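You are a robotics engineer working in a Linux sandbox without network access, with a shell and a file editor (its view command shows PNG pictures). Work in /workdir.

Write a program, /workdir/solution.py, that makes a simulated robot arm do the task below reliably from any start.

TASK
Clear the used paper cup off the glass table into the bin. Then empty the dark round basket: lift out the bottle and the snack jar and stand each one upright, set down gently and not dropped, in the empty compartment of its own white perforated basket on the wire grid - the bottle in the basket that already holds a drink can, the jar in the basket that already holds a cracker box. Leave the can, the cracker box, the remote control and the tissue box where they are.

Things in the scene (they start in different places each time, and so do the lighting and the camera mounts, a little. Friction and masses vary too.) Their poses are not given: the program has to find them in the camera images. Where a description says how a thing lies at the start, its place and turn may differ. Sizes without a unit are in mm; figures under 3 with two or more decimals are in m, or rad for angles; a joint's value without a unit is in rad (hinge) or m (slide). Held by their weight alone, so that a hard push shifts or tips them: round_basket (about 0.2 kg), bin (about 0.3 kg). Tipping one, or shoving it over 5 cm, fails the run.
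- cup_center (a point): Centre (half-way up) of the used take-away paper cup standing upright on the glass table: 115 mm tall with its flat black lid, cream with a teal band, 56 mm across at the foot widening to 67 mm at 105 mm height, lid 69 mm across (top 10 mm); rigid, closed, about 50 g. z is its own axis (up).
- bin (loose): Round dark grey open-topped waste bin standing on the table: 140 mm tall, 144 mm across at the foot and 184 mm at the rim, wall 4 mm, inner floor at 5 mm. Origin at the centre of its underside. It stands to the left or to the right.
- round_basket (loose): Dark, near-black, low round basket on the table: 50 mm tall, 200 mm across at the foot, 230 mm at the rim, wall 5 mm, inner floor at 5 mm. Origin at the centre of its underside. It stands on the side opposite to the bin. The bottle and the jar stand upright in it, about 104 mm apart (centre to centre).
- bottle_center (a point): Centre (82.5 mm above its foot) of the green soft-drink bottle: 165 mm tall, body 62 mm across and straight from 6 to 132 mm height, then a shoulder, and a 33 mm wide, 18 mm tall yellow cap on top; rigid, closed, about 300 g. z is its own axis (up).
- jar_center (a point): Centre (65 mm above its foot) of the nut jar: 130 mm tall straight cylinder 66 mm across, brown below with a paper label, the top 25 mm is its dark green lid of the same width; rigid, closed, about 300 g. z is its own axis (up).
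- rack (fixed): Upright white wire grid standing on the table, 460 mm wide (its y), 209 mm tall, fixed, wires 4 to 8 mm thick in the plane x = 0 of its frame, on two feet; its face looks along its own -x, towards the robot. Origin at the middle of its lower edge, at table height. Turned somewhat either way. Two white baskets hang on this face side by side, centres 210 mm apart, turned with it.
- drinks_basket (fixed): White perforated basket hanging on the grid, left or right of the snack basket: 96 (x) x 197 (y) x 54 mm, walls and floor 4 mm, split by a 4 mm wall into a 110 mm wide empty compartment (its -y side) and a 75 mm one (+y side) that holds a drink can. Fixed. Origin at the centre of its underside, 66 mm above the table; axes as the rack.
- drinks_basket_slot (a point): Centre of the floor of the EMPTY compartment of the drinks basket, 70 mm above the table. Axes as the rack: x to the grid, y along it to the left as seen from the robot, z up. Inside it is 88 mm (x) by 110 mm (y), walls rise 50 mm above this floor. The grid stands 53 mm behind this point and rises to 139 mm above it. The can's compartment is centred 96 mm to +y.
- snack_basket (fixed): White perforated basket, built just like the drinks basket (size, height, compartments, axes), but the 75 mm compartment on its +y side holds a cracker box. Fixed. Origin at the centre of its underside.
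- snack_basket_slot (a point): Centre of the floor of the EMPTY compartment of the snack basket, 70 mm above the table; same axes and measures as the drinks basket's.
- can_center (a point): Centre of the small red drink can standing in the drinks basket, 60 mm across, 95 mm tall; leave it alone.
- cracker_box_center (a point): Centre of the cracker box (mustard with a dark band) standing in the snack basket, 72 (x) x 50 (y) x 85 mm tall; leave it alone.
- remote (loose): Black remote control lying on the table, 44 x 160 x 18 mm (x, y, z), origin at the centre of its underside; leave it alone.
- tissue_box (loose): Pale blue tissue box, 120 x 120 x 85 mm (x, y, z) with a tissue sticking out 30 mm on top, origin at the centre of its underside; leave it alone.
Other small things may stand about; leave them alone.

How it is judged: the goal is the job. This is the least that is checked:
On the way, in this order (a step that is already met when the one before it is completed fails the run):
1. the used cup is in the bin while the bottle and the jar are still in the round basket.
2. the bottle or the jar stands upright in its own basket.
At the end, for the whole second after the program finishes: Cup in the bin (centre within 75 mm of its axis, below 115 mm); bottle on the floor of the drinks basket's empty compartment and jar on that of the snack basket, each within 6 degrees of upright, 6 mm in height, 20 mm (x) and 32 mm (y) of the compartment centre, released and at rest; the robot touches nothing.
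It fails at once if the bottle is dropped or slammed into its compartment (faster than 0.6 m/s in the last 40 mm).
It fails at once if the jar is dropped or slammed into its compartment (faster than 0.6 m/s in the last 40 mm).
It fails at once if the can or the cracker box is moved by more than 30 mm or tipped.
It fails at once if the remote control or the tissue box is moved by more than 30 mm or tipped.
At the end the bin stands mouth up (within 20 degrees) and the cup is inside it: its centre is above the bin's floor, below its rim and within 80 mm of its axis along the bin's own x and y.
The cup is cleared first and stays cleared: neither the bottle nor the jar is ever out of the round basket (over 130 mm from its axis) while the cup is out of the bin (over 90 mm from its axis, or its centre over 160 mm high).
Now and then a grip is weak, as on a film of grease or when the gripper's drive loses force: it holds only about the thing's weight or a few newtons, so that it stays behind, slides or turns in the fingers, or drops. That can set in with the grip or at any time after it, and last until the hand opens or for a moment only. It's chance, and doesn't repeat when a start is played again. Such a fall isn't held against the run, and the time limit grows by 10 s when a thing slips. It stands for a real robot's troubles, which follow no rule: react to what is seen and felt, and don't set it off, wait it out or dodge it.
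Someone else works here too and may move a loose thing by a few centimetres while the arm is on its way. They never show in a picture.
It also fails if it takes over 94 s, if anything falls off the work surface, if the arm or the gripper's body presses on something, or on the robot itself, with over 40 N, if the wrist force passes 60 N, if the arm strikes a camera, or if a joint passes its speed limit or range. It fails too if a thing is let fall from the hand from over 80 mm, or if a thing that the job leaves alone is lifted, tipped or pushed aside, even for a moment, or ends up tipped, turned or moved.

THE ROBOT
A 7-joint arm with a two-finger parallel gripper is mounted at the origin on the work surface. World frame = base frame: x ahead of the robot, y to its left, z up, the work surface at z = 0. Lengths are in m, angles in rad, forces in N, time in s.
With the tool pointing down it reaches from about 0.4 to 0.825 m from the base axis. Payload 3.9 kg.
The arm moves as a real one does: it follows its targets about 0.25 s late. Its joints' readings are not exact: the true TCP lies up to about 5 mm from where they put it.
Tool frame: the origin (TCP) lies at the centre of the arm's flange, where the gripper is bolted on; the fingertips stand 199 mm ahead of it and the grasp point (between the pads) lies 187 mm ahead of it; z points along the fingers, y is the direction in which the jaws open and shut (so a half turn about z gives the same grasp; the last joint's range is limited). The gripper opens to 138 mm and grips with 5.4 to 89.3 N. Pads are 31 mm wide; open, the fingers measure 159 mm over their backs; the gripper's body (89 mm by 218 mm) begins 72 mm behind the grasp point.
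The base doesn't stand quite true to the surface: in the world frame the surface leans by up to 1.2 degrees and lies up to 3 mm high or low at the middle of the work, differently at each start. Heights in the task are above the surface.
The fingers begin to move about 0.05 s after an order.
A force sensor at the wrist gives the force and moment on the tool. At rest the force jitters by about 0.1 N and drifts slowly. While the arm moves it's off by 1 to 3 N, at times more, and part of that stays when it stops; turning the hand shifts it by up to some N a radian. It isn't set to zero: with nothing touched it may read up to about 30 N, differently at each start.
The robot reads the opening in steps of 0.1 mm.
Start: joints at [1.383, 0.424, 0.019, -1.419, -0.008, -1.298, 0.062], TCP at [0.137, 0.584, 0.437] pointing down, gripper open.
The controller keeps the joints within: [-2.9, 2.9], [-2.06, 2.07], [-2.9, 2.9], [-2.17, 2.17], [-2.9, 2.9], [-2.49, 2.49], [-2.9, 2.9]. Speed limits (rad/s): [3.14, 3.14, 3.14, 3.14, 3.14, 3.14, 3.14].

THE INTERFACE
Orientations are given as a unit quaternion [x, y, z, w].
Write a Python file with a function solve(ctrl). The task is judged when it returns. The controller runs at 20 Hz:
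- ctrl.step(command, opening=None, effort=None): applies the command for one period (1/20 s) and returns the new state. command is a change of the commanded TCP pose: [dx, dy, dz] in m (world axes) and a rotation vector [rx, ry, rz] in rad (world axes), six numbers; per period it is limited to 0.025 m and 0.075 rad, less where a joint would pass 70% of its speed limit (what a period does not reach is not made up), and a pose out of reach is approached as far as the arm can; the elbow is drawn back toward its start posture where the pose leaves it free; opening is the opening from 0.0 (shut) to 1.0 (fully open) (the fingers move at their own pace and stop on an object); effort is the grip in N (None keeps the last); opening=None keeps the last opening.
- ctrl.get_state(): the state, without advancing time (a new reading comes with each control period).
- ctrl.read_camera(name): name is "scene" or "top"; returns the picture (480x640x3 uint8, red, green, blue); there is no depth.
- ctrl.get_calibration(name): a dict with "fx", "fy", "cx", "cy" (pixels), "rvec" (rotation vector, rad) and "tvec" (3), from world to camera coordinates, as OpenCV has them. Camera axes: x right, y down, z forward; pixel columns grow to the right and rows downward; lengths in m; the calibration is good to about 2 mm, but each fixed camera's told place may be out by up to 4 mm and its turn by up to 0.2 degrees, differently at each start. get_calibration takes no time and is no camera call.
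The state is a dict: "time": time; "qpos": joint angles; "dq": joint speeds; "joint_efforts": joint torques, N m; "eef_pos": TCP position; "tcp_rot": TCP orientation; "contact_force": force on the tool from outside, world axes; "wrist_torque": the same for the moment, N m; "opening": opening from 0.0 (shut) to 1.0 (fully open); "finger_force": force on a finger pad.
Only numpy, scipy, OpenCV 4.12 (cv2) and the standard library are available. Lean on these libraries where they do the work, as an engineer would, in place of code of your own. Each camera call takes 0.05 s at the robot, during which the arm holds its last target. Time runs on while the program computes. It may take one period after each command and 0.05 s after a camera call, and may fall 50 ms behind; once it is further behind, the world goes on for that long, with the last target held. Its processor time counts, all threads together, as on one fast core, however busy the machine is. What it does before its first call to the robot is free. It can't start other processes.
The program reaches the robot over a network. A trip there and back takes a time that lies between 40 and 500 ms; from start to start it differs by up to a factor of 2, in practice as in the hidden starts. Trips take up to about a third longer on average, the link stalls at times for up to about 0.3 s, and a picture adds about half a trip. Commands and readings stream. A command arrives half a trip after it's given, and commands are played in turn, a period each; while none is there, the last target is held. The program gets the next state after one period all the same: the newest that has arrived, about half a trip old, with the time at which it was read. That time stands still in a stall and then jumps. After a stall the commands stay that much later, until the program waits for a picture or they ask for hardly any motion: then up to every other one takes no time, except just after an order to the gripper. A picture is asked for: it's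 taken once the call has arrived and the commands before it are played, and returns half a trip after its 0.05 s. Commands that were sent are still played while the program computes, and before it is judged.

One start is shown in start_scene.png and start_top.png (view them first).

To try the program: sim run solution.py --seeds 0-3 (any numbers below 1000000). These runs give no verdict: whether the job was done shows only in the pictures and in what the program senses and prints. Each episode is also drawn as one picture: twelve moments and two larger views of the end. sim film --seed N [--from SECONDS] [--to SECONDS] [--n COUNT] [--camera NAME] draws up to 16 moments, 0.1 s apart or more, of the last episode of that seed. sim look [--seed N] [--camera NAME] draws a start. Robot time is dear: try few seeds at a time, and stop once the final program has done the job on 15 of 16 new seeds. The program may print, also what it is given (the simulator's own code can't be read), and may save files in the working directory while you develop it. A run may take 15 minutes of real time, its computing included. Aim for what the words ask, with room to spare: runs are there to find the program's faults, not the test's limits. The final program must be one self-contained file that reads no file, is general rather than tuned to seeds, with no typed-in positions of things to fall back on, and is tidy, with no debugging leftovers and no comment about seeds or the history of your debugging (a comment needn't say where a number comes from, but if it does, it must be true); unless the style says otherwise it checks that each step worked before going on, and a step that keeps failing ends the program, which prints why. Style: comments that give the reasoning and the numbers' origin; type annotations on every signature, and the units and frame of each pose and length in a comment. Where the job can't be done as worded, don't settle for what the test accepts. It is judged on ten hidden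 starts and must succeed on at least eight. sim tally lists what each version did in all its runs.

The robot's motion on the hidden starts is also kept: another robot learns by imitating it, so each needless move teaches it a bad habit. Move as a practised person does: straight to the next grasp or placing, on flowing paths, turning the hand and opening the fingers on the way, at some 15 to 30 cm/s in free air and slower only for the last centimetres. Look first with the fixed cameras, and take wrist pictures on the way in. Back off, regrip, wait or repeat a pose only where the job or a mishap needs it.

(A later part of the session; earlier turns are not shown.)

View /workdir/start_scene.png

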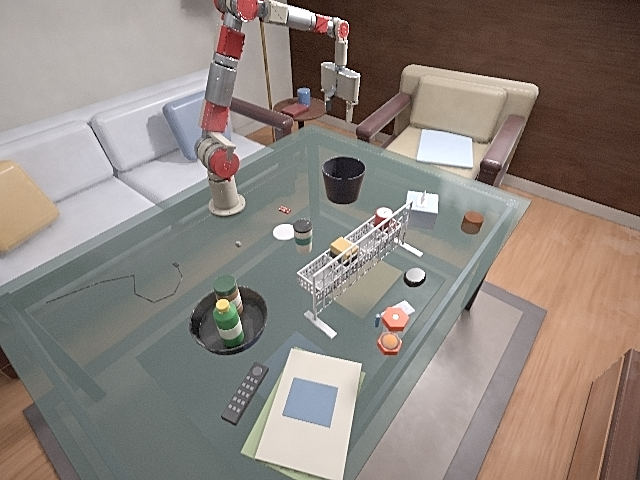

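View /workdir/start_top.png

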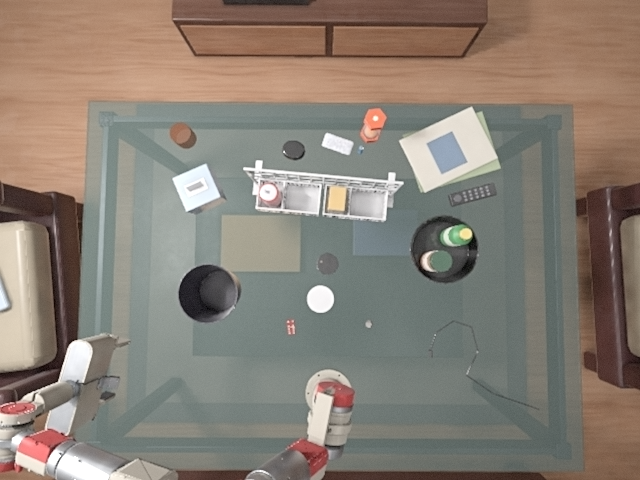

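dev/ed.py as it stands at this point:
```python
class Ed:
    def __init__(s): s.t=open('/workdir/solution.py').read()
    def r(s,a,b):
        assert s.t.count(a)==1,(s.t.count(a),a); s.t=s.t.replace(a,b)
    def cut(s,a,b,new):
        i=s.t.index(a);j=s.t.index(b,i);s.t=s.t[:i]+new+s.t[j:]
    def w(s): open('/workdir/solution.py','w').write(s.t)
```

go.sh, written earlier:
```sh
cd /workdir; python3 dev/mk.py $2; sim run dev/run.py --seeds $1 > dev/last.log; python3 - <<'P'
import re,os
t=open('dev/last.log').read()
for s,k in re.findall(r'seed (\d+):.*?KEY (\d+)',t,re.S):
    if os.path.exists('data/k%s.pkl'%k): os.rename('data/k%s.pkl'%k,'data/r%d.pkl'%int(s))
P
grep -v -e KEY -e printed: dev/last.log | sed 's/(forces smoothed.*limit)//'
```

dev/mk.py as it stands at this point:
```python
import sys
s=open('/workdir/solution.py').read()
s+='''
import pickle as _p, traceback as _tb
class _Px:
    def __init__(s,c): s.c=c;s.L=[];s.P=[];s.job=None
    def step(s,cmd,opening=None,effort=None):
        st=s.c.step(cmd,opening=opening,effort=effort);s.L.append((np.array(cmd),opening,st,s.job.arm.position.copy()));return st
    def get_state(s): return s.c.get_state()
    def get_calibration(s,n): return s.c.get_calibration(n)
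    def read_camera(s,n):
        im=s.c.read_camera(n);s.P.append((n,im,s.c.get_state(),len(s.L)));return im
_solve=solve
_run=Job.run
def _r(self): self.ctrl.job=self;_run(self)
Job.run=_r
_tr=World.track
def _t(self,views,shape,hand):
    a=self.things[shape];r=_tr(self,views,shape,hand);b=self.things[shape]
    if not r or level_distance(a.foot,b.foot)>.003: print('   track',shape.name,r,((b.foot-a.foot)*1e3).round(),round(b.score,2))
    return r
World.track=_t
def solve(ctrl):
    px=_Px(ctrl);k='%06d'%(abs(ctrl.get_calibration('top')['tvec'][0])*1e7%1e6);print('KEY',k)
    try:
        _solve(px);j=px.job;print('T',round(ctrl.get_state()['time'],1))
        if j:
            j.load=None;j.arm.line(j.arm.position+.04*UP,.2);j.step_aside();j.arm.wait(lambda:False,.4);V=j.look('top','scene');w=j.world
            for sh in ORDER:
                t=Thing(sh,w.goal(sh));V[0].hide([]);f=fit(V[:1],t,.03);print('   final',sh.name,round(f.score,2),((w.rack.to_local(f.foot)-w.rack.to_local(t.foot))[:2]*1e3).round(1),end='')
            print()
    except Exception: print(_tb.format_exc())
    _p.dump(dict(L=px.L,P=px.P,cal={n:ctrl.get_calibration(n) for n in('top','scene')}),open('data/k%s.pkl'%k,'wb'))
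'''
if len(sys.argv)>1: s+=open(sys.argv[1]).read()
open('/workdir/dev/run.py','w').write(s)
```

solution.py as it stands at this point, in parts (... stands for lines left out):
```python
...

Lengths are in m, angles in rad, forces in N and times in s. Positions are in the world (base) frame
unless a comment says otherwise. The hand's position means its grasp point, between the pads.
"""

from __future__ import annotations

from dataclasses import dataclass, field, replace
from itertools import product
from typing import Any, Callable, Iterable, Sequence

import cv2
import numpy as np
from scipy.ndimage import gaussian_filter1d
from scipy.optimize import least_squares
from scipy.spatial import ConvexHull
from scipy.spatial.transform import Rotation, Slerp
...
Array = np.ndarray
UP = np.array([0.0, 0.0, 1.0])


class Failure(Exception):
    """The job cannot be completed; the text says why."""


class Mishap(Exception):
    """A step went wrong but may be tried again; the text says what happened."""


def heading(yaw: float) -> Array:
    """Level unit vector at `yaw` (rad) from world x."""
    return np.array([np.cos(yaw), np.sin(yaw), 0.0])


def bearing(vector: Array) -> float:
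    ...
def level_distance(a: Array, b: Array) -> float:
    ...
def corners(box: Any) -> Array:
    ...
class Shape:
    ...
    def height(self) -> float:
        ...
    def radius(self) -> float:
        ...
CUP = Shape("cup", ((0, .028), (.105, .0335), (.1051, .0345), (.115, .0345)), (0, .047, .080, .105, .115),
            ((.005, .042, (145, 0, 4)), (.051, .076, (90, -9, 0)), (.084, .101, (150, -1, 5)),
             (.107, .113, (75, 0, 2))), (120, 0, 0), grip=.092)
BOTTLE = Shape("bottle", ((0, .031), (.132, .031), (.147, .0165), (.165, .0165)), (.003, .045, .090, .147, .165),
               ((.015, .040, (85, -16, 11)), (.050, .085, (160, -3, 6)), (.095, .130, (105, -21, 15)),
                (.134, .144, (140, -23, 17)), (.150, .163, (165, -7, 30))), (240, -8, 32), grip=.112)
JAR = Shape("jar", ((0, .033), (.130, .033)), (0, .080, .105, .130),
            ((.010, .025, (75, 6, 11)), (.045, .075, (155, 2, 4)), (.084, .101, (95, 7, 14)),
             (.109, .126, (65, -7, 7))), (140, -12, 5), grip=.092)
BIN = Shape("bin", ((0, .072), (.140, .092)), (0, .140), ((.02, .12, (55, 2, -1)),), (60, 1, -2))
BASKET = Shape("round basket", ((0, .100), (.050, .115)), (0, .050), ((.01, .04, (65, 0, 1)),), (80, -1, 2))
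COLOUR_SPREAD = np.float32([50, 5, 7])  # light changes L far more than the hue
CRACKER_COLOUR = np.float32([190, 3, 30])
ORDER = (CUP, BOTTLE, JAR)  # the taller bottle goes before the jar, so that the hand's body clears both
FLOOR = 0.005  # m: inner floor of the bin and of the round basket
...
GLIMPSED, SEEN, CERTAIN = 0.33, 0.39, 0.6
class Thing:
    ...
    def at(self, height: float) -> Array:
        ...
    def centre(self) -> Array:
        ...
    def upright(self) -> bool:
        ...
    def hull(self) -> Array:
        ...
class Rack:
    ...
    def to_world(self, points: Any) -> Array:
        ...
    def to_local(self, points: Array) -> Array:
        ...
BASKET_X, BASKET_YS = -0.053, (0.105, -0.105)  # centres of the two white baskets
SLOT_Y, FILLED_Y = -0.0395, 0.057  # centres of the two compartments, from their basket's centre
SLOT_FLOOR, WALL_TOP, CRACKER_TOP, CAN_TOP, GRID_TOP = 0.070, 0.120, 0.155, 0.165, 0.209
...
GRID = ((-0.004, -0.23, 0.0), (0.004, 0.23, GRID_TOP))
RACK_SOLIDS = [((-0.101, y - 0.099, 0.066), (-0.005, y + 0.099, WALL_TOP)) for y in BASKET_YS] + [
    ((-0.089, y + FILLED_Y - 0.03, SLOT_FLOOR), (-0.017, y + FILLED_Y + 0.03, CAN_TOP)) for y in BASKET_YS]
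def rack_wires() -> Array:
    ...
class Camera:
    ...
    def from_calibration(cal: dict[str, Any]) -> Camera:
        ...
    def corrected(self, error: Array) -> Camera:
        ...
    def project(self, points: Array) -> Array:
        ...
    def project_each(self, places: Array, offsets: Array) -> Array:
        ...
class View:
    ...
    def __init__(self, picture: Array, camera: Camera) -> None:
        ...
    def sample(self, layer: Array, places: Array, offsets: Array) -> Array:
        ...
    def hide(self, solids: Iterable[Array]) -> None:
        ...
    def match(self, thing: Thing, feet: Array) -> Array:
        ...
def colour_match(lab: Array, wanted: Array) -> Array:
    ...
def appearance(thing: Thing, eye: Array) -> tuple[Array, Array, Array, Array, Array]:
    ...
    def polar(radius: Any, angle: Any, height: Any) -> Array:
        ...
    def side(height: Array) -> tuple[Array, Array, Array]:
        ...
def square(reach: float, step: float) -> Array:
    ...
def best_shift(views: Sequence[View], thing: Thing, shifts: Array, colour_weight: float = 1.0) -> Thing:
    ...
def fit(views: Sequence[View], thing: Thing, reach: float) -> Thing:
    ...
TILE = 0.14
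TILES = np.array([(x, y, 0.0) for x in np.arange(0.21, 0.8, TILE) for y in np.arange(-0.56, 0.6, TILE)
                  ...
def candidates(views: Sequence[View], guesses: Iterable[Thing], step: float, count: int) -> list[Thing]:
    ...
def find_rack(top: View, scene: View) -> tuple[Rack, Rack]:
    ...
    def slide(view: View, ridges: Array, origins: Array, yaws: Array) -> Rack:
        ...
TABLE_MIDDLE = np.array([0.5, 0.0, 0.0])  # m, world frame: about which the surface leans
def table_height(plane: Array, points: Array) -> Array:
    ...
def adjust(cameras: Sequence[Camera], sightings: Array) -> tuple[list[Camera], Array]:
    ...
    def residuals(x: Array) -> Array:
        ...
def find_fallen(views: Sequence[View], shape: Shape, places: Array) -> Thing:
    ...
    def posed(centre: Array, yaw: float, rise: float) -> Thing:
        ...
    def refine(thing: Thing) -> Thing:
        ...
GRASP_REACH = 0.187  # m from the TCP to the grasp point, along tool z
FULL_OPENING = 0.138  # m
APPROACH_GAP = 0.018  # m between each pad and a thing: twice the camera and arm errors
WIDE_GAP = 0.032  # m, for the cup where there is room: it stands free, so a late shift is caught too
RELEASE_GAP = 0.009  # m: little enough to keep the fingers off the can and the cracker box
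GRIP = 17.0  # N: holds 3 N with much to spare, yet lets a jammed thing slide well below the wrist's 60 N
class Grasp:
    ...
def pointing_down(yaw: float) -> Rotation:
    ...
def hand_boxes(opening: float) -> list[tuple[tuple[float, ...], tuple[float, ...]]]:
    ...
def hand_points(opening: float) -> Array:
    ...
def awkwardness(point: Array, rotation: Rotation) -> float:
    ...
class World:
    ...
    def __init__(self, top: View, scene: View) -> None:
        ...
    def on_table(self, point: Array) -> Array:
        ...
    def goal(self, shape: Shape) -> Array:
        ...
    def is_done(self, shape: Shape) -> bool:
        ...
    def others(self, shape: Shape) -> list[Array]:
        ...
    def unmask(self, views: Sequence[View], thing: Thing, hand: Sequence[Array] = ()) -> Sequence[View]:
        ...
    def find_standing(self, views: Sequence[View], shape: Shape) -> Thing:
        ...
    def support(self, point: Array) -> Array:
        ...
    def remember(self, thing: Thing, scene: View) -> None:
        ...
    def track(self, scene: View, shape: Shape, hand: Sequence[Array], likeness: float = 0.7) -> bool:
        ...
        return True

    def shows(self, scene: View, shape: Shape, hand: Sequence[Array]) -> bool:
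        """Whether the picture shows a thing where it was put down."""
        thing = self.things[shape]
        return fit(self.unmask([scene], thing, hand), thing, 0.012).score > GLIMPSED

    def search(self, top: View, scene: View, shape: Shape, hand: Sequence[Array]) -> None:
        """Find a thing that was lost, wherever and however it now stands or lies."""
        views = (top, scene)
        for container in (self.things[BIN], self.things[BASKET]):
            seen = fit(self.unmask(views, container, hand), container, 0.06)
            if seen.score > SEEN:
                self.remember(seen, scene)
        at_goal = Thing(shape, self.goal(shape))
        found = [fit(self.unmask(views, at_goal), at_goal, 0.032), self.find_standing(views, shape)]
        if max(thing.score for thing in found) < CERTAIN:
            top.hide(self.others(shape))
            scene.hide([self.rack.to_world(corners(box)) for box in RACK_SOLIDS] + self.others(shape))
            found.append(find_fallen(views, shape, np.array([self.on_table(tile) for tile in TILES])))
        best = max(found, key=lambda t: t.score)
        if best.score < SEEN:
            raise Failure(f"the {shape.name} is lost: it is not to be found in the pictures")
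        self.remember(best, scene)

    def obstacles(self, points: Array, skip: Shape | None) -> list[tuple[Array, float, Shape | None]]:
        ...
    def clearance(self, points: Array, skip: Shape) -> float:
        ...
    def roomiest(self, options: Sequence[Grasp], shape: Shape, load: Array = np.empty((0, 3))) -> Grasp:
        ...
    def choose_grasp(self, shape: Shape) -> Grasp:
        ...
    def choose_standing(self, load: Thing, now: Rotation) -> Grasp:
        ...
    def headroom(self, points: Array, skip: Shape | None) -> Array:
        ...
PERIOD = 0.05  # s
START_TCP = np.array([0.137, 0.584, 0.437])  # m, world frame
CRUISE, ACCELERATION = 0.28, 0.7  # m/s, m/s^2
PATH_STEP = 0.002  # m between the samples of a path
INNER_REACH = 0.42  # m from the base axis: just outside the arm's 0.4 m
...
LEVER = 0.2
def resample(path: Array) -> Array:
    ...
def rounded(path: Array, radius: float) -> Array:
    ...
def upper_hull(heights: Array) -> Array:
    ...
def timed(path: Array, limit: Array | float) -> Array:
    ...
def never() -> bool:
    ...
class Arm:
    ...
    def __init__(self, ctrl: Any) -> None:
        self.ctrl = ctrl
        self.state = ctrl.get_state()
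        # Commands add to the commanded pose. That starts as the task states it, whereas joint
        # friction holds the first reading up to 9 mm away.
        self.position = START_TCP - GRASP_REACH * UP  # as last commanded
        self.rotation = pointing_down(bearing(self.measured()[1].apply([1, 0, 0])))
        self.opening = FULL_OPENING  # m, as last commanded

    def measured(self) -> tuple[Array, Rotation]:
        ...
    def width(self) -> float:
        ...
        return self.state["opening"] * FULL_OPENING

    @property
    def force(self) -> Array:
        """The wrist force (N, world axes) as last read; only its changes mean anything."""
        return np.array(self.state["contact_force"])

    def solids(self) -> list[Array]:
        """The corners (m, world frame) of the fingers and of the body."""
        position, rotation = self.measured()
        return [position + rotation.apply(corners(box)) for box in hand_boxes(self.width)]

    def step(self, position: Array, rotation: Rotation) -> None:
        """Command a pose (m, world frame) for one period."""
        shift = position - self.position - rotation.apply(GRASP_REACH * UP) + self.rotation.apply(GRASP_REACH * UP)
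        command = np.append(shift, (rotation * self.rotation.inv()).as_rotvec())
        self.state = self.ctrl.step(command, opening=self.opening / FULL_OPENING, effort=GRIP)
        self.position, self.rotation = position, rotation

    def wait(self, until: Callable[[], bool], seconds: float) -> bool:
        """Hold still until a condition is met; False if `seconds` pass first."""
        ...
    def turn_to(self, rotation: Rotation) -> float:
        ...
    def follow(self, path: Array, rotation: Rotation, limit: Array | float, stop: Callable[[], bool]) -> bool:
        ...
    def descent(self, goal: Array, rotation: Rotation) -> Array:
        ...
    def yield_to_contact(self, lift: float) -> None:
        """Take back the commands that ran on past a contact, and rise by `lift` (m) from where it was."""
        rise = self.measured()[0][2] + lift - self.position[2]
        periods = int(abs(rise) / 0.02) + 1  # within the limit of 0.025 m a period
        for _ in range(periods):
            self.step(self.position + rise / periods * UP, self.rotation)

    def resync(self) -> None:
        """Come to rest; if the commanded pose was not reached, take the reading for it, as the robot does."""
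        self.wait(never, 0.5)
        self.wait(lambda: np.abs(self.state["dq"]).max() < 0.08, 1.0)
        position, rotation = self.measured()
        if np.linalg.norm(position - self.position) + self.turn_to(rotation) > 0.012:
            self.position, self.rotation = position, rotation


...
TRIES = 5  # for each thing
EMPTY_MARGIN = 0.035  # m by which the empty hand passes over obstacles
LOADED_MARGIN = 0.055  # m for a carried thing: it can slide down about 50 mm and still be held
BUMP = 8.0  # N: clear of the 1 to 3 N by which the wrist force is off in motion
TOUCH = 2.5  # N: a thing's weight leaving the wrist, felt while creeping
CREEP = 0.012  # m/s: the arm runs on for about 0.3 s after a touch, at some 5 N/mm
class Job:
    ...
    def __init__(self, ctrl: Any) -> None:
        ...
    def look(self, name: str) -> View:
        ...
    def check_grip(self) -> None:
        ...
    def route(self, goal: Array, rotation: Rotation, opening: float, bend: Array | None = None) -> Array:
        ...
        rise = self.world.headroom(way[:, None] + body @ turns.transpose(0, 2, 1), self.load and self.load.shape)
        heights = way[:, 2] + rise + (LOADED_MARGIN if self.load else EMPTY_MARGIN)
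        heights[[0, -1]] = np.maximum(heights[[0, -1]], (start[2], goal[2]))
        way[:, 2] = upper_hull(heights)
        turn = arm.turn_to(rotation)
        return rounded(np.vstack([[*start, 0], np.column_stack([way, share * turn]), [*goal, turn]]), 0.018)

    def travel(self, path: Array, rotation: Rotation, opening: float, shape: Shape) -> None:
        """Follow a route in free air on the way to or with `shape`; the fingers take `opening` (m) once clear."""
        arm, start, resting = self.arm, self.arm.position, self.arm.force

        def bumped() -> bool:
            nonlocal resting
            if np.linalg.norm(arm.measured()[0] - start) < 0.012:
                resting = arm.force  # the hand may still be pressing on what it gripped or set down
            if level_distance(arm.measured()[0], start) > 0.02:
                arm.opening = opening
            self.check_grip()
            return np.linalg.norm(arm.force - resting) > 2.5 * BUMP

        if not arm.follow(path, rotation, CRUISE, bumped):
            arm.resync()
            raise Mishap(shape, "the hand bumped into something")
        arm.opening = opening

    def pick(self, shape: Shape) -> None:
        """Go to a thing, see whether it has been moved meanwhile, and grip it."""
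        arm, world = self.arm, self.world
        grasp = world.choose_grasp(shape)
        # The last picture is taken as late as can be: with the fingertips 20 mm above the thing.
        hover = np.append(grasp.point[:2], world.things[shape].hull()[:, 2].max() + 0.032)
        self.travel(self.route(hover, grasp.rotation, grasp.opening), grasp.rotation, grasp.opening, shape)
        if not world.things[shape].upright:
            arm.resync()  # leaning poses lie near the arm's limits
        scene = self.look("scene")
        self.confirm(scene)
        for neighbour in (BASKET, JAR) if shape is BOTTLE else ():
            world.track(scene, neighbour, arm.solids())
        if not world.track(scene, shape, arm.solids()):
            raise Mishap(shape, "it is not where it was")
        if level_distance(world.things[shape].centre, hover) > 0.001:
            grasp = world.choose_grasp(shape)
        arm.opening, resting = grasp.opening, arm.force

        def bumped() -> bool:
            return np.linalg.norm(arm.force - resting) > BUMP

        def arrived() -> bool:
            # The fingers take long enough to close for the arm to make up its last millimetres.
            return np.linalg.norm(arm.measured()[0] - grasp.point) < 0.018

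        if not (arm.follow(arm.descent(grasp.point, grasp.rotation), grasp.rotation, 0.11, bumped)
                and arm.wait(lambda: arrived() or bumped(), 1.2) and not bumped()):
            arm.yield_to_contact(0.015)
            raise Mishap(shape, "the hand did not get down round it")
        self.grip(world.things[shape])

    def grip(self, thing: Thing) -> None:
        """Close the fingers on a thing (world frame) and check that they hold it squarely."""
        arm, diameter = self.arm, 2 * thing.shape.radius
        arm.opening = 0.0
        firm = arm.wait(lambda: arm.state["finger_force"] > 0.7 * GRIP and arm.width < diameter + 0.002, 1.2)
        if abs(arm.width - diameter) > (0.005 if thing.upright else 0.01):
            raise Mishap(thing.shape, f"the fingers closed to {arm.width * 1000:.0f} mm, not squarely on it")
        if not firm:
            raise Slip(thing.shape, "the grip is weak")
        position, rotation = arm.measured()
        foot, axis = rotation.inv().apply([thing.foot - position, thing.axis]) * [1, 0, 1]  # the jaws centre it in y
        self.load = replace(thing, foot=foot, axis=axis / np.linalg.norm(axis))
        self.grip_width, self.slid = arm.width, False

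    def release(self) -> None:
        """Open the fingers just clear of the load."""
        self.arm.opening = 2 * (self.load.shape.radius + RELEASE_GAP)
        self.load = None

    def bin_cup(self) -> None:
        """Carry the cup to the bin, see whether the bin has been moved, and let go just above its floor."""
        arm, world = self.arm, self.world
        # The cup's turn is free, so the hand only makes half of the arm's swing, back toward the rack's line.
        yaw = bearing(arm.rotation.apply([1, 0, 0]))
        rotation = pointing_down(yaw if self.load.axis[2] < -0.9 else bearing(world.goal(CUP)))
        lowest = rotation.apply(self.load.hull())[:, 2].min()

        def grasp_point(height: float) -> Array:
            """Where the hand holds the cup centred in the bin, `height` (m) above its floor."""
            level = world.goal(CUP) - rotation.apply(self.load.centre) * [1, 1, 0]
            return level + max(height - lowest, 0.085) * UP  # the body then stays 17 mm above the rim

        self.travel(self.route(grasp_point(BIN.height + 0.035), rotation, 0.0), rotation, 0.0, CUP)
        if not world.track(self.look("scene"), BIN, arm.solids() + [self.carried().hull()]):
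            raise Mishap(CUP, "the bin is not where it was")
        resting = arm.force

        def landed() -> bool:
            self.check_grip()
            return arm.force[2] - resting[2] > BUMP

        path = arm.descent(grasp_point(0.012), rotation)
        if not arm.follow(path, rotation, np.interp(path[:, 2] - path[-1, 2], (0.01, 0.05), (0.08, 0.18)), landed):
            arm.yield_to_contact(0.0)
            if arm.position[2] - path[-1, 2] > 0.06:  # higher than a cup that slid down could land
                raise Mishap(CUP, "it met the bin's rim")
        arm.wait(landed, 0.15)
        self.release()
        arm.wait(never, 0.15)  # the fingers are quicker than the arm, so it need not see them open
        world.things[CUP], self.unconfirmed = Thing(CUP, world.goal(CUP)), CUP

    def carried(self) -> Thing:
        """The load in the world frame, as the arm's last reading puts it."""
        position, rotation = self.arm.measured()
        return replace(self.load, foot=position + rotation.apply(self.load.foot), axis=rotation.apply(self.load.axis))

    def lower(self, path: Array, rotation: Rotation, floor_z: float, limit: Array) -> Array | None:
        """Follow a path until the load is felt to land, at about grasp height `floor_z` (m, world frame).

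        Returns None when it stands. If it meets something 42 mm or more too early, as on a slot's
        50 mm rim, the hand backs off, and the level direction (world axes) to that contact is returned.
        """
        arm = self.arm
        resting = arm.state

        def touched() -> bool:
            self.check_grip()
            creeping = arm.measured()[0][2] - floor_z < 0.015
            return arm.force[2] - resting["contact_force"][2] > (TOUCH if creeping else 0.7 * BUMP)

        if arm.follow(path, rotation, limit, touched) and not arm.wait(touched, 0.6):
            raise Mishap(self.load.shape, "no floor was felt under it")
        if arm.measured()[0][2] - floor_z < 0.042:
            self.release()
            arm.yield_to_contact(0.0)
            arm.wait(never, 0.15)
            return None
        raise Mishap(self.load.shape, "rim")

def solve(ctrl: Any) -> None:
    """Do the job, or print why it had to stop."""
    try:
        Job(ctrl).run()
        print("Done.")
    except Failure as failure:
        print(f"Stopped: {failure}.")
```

```bash
cd /workdir/dev; python3 - <<'E'
from ed import *
e=Ed()
e.r('''    """A step went wrong but may be tried again; the text says what happened."""
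''','''    """A step went wrong but may be tried again; the text says what happened to which thing."""

    def __init__(self, shape: Shape, text: str) -> None:
        super().__init__(f"{shape.name}: {text}")
        self.shape = shape


class Slip(Mishap):
    """A thing has left the fingers."""
''')
e.r("from dataclasses import","from collections import Counter, deque\nfrom dataclasses import")
e.r('''        self.opening = FULL_OPENING  # m, as last commanded
''','''        self.opening = FULL_OPENING  # m, as last commanded
        self.wrenches = deque([self.wrench()] * 14, maxlen=14)
''')
e.cut('''    @property
    def force''','    def solids','''    def wrench(self) -> Array:
        """The wrist's force (N) and moment (N m) in world axes, as last read."""
        return np.append(self.state["contact_force"], self.state["wrist_torque"])

    def push(self) -> Array:
        """How the wrist force (N, world axes) differs from that 0.2 to 0.7 s ago; its zero wanders."""
        return (self.wrench() - np.median(list(self.wrenches)[:-4], axis=0))[:3]

''')
e.r('''        self.position, self.rotation = position, rotation

    def wait''','''        self.position, self.rotation = position, rotation
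        self.wrenches.append(self.wrench())

    def wait''')
e.r('''    def resync(self)''','''    def contact_side(self, depth: float) -> Array:
        """Level unit vector (world axes) toward a contact just made, `depth` (m) below the TCP."""
        wrenches = np.array(self.wrenches)
        fx, fy, _, mx, my, _ = wrenches[wrenches[:, 2].argmax()] - wrenches[0]
        return heading(bearing(np.array([-my - depth * fx, mx - depth * fy])))  # from moment = lever x force

    def resync(self)''')
e.cut("    def travel(","    def pick(",'''    def watch(self, start: Array, shape: Shape) -> None:
        """Raise a Mishap if, in free air on the way from `start` (m, world frame), the load goes or the hand bumps."""
        self.check_grip()
        # At first the hand may still be pressing on what it has gripped or set down.
        if np.linalg.norm(self.arm.measured()[0] - start) > 0.03 and np.linalg.norm(self.arm.push()) > 2.5 * BUMP:
            self.arm.yield_to_contact(0.02)
            raise Mishap(shape, "the hand bumped into something")

    def travel(self, goal: Array, rotation: Rotation, opening: float, shape: Shape) -> None:
        """Move to a pose (m, world frame) for the sake of `shape`; the fingers take `opening` (m) once clear."""
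        arm, start = self.arm, self.arm.position

        def on_the_way() -> bool:
            self.watch(start, shape)
            if level_distance(arm.measured()[0], start) > 0.02:
                arm.opening = opening
            return False

        arm.follow(self.route(goal, rotation, opening), rotation, CRUISE, on_the_way)
        arm.opening = opening

''')
e.r("self.travel(self.route(hover, grasp.rotation, grasp.opening), grasp.rotation, grasp.opening, shape)","self.travel(hover, grasp.rotation, grasp.opening, shape)")
e.r("arm.opening, resting = grasp.opening, arm.force","arm.opening = grasp.opening")
e.r("return np.linalg.norm(arm.force - resting) > BUMP","return np.linalg.norm(arm.push()) > BUMP")
e.cut("    def grip(","        position, rotation = arm.measured()\n        foot, axis",'''    def grip(self, thing: Thing) -> None:
        """Close the fingers on a thing (world frame) and check that they hold it squarely and firmly."""
        arm, diameter = self.arm, 2 * thing.shape.radius
        for _ in range(3):
            arm.opening = 0.0
            firm = arm.wait(lambda: arm.state["finger_force"] > 0.7 * GRIP and arm.width < diameter + 0.002, 1.2)
            if abs(arm.width - diameter) > (0.005 if thing.upright else 0.01):
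                raise Mishap(thing.shape, f"the fingers closed to {arm.width * 1000:.0f} mm, not squarely on it")
            if firm:
                break
            print(f"{arm.state['time']:.1f} s, {thing.shape.name}: the grip is weak")
            arm.opening = diameter + 2 * APPROACH_GAP
            arm.wait(lambda: arm.width > diameter + APPROACH_GAP, 1.0)
        else:
            raise Failure(f"the fingers do not hold the {thing.shape.name} firmly")
''')
e.cut("    def bin_cup(","def solve(",'''    def carried(self) -> Thing:
        """The load in the world frame, as the arm's last reading puts it."""
        position, rotation = self.arm.measured()
        return replace(self.load, foot=position + rotation.apply(self.load.foot), axis=rotation.apply(self.load.axis))

    def bin_cup(self) -> None:
        """Carry the cup to the bin, see whether the bin has been moved, and let go just above its floor."""
        arm, world = self.arm, self.world
        rotation = pointing_down(bearing(arm.rotation.apply([1, 0, 0])))  # the bin is round: no turn is needed
        lowest = rotation.apply(self.load.hull())[:, 2].min()

        def grasp_point(height: float) -> Array:
            """Where (m, world frame) the hand holds the cup centred in the bin, `height` (m) above its floor."""
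            level = world.goal(CUP) - rotation.apply(self.load.centre) * [1, 1, 0]
            return level + max(height - lowest, 0.085) * UP  # the hand's body stays 22 mm above the rim

        def landed() -> bool:
            self.check_grip()
            return arm.push()[2] > BUMP

        self.travel(grasp_point(BIN.height + 0.04), rotation, 0.0, CUP)
        if not world.track(self.look("scene"), BIN, arm.solids() + [self.carried().hull()], likeness=0.6):
            raise Mishap(CUP, "the bin is not where it was")
        path = arm.descent(grasp_point(0.012), rotation)
        limit = np.interp(path[:, 2] - path[-1, 2], (0.01, 0.05), (0.08, 0.18))
        if not arm.follow(path, rotation, limit, landed) or arm.wait(landed, 0.15):
            arm.yield_to_contact(0.0)
            if arm.position[2] - path[-1, 2] > 0.06:  # higher than a cup that has slid down can land
                raise Mishap(CUP, "it met the bin's rim")
        self.release()
        arm.wait(never, 0.15)  # the fingers are quicker than the arm, so it need not see them open
        world.things[CUP] = Thing(CUP, world.goal(CUP))

    def lower(self, path: Array, rotation: Rotation, goal: Array) -> float:
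        """Follow a path that ends below the grasp point `goal` (m, world frame) until the load lands.

        Returns how far (m) above the goal that was.
        """
        arm, start = self.arm, self.arm.position

        def landed() -> bool:
            position = arm.measured()[0]
            if level_distance(position, goal) > 0.02 or np.linalg.norm(position - start) < 0.01:
                self.watch(start, self.load.shape)
                return False
            self.check_grip()
            return arm.push()[2] > (TOUCH if position[2] - goal[2] < 0.015 else 0.7 * BUMP)

        def must_slow() -> bool:
            return self.slid and level_distance(arm.position, goal) < 0.002 and arm.position[2] - goal[2] < 0.075

        # Moderate from the slot's rim on, so that meeting it is harmless, and creeping at the floor.
        to_go = np.linalg.norm(path[:, :3] - goal, axis=1) * (path[:, 2] > goal[2])
        limit = np.interp(to_go, (0.007, 0.016, 0.06, 0.11), (CREEP, 0.055, 0.055, CRUISE))
        arm.follow(path, rotation, limit, lambda: landed() or must_slow())
        if self.slid and not landed():  # it may land early, wedged by its shoulder
            arm.follow(arm.descent(path[-1, :3], rotation), rotation, 1.5 * CREEP, landed)
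        arm.wait(landed, 0.5)  # a weak grip may let it land unfelt: the next picture tells
        return arm.measured()[0][2] - goal[2]

    def set_down(self, floor: Array, rotation: Rotation, bend: Array | None = None) -> None:
        """Carry the load to `floor`, by a way curved toward `bend` (m, world frame), and stand it there."""
        arm, shape = self.arm, self.load.shape
        goal = floor - rotation.apply(self.load.foot)
        overrun = 0.016 * UP  # more than the error of the floor's height
        path = self.route(goal - overrun, rotation, 0.0, bend)
        for _ in range(3):
            # A slot's rim is 50 mm up. A bottle that is held by its neck hangs lower and lands early too.
            if self.lower(path, rotation, goal) < (0.065 if arm.width < self.grip_width - 0.004 else 0.042):
                self.release()
                arm.yield_to_contact(0.0)
                arm.wait(never, 0.15)
                self.world.things[shape] = Thing(shape, floor)
                return
            print(f"{arm.state['time']:.1f} s, {shape.name}: it met a rim")
            arm.yield_to_contact(0.012)
            arm.wait(never, 0.35)
            goal = goal - 0.009 * arm.contact_side(GRASP_REACH + self.load.foot[2])
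            path = arm.descent(goal - overrun, rotation)
        raise Failure(f"the {shape.name} keeps meeting a rim")

    def put_away(self, shape: Shape) -> None:
        """Bring a thing to where it belongs; a fallen bottle or jar is only stood up, for the next try."""
        world = self.world
        if self.load is None:
            self.pick(shape)
        if shape is CUP:
            self.bin_cup()
        elif world.things[shape].upright:
            # Coming in from the front keeps the load from passing over the can or the cracker box.
            slot = world.goal(shape)
            self.set_down(slot, pointing_down(world.rack.yaw), bend=slot - 0.14 * heading(world.rack.yaw))
        else:
            stand = world.choose_standing(self.load, self.arm.rotation)
            self.travel(stand.point + 0.05 * UP, stand.rotation, 0.0, shape)
            self.arm.resync()
            self.set_down(stand.point + stand.rotation.apply(self.load.foot), stand.rotation)
            self.look_from_aside(shape)
            return
        self.unconfirmed = shape

    def confirm(self, scene: View) -> None:
        """Check in a picture that the thing last put away is really there."""
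        shape, self.unconfirmed = self.unconfirmed, None
        if shape and not self.world.shows(scene, shape, self.arm.solids()):
            raise Mishap(shape, "it is not to be seen where it was put")

    def look_from_aside(self, shape: Shape) -> None:
        """Swing the arm to the left, out of both cameras' way, and find the containers and a thing anew."""
        arm = self.arm
        angle = np.clip(bearing(arm.position) + 0.9, 1.0, 1.45)
        self.travel(0.5 * heading(angle) + 0.28 * UP, pointing_down(angle - 0.5), arm.opening, shape)
        arm.resync()
        top, scene = self.look("top"), self.look("scene")
        self.world.find_containers(top, scene, arm.solids())
        if self.load is None:
            self.world.search(top, scene, shape)

    def recover(self, mishap: Mishap, first: bool) -> None:
        """Get ready to try again. A load that is still held stays in the hand."""
        arm, shape = self.arm, mishap.shape
        if isinstance(mishap, Slip):
            self.load = None
        if self.load is None:
            arm.opening = 2 * (shape.radius + APPROACH_GAP)
        arm.resync()
        # A thing that merely stayed behind needs no search.
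        if not (first and isinstance(mishap, Slip) and self.world.track(self.look("scene"), shape, arm.solids(), 0.85)):
            self.look_from_aside(shape)

    def withdraw(self) -> None:
        """Lift the hand clear of the last thing and check that it stands."""
        arm = self.arm
        if self.unconfirmed:
            arm.follow(arm.descent(arm.position + 0.11 * UP, arm.rotation), arm.rotation, 0.2, never)
            self.confirm(self.look("scene"))

    def run(self) -> None:
        """Put the three things away in order, recovering from mishaps on the way."""
        mishaps: Counter[Shape] = Counter()
        mishap: Mishap | None = None
        while True:
            try:
                if mishap:
                    self.recover(mishap, mishaps[mishap.shape] == 1)
                for shape in ORDER:
                    for _ in range(TRIES):
                        if self.load is None and self.world.is_done(shape) or self.load and self.load.shape is not shape:
                            break
                        self.put_away(shape)
                    else:
                        raise Failure(f"the {shape.name} keeps falling over")
                return self.withdraw()
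            except Mishap as caught:
                mishap = caught
                print(f"{self.arm.state['time']:.1f} s, {mishap}")
                mishaps[mishap.shape] += 1
                if mishaps[mishap.shape] == TRIES:
                    raise Failure(f"{TRIES} tries went wrong ({mishap})") from None


''')
e.cut("    def search(","        at_goal = Thing",'''    def find_containers(self, top: View, scene: View, hand: Sequence[Array]) -> None:
        """Find the bin and the round basket anew, near where they were."""
        for container in (self.things[BIN], self.things[BASKET]):
            seen = fit(self.unmask((top, scene), container, hand), container, 0.08)
            if seen.score > SEEN:
                self.remember(seen, scene)

    def search(self, top: View, scene: View, shape: Shape) -> None:
        """Find a thing that was lost, wherever and however it now stands or lies."""
        views = (top, scene)
''')
e.w()
m=open('mk.py').read()
m=m.replace("def _t(self,views,shape,hand):","def _t(self,views,shape,*h,**k):").replace("_tr(self,views,shape,hand)","_tr(self,views,shape,*h,**k)")
m=m.replace("j.load=None;j.arm.line(j.arm.position+.04*UP,.2);j.step_aside();j.arm.wait(lambda:False,.4);V=j.look('top','scene');w=j.world","j.load=None;j.travel(.5*heading(.9)+.28*UP,pointing_down(.4),j.arm.opening,JAR);V=[j.look('top')];w=j.world")
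m=m.replace("def solve(ctrl):","""_lo=Job.lower
def _l(self,*a):
    r=_lo(self,*a);print('   landed %.1f'%(r*1e3),self.slid,end='');return r
Job.lower=_l
_se=World.search
def _s(self,top,scene,shape):
    _se(self,top,scene,shape);t=self.things[shape];print('   search',shape.name,(t.centre*1e3).round(),t.axis.round(2),round(t.score,2))
World.search=_s
def solve(ctrl):""")
open('mk.py','w').write(m)
E
cd ..; time bash dev/go.sh 10-17
```

```text
seed 10: ran (47.09 s, 0.56 s of it while the program computed)
  peaks : {'wrist_N': 16.67, 'joint_speed': 0.22}
       landed -1.7 False   landed -3.0 FalseDone.
    T 42.5
       final cup 0.59 [ 4.  12.6]   final bottle 0.59 [0. 0.]   final jar 0.61 [-0.7 -0.7]
seed 11: ran (48.87 s, 0.82 s of it while the program computed)
  peaks : {'wrist_N': 15.32, 'joint_speed': 0.2}
       landed -1.7 False   landed -0.4 FalseDone.
    T 44.4
       final cup 0.69 [1.  8.7]   final bottle 0.6 [-0.8  1.3]   final jar 0.6 [-4.1  2.5]
seed 12: ran (45.0 s, 0.56 s of it while the program computed)
  peaks : {'wrist_N': 16.65, 'joint_speed': 0.22}
       landed 1.6 False   landed -0.2 FalseDone.
    T 41.1
       final cup 0.57 [10.6 -3.9]   final bottle 0.57 [ 3.5 -1.6]   final jar 0.62 [ 5.4 -0.6]
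seed 13: ran (44.39 s, 0.59 s of it while the program computed)
  peaks : {'wrist_N': 19.29, 'joint_speed': 0.22}; upsets: ['cup was moved 32 mm at 3.3 s']
       track cup True [-16. -27.   0.] 0.66
       landed -0.3 False   landed 1.1 FalseDone.
    T 40.6
       final cup 0.76 [2.9 3.1]   final bottle 0.62 [ 3.1 -3.5]   final jar 0.63 [ 3.9 -1.6]
seed 14: ran (45.16 s, 0.83 s of it while the program computed)
  peaks : {'wrist_N': 15.57, 'joint_speed': 0.22}
       track jar False [0. 0. 0.] 0.6
       landed -0.4 False   landed 2.0 FalseDone.
    T 40.7
       final cup 0.75 [9.5 2.8]   final bottle 0.61 [4.1 1.1]   final jar 0.65 [ 4.  -0.2]
seed 15: ran (45.88 s, 0.66 s of it while the program computed)
  peaks : {'wrist_N': 17.95, 'joint_speed': 0.23}
       landed -3.1 False   landed 1.6 FalseDone.
    T 41.9
       final cup 0.75 [-1.9 10.2]   final bottle 0.56 [-2.8 -1.8]   final jar 0.56 [-0.9 -2.6]
seed 16: ran (47.64 s, 0.88 s of it while the program computed)
  peaks : {'wrist_N': 17.18, 'joint_speed': 0.25}; upsets: ['cup was moved 20 mm at 4.4 s']
       track cup True [17. -4.  0.] 0.69
       landed 1.3 False   landed -0.4 FalseDone.
    T 43.6
       final cup 0.65 [12.1 -0. ]   final bottle 0.6 [ 6.2 -2.1]   final jar 0.52 [-0.3  2.7]
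seed 17: ran (45.51 s, 0.57 s of it while the program computed)
  peaks : {'wrist_N': 14.13, 'joint_speed': 0.24}
       landed -1.4 False   landed 0.7 FalseDone.
    T 41.9
       final cup 0.64 [-3.4 10.5]   final bottle 0.61 [-0.6  0.8]   final jar 0.64 [-4.4  2.6]
seed 10 drawn, picture: /workdir/pics/film_43_10.png
seed 11 drawn, picture: /workdir/pics/film_43_11.png
seed 12 drawn, picture: /workdir/pics/film_43_12.png
seed 13 drawn, picture: /workdir/pics/film_43_13.png
seed 14 drawn, picture: /workdir/pics/film_43_14.png
seed 15 drawn, picture: /workdir/pics/film_43_15.png
seed 16 drawn, picture: /workdir/pics/film_43_16.png
seed 17 drawn, picture: /workdir/pics/film_43_17.png
8 run

real	2m5.615s
user	0m0.068s
sys	0m0.019s
```

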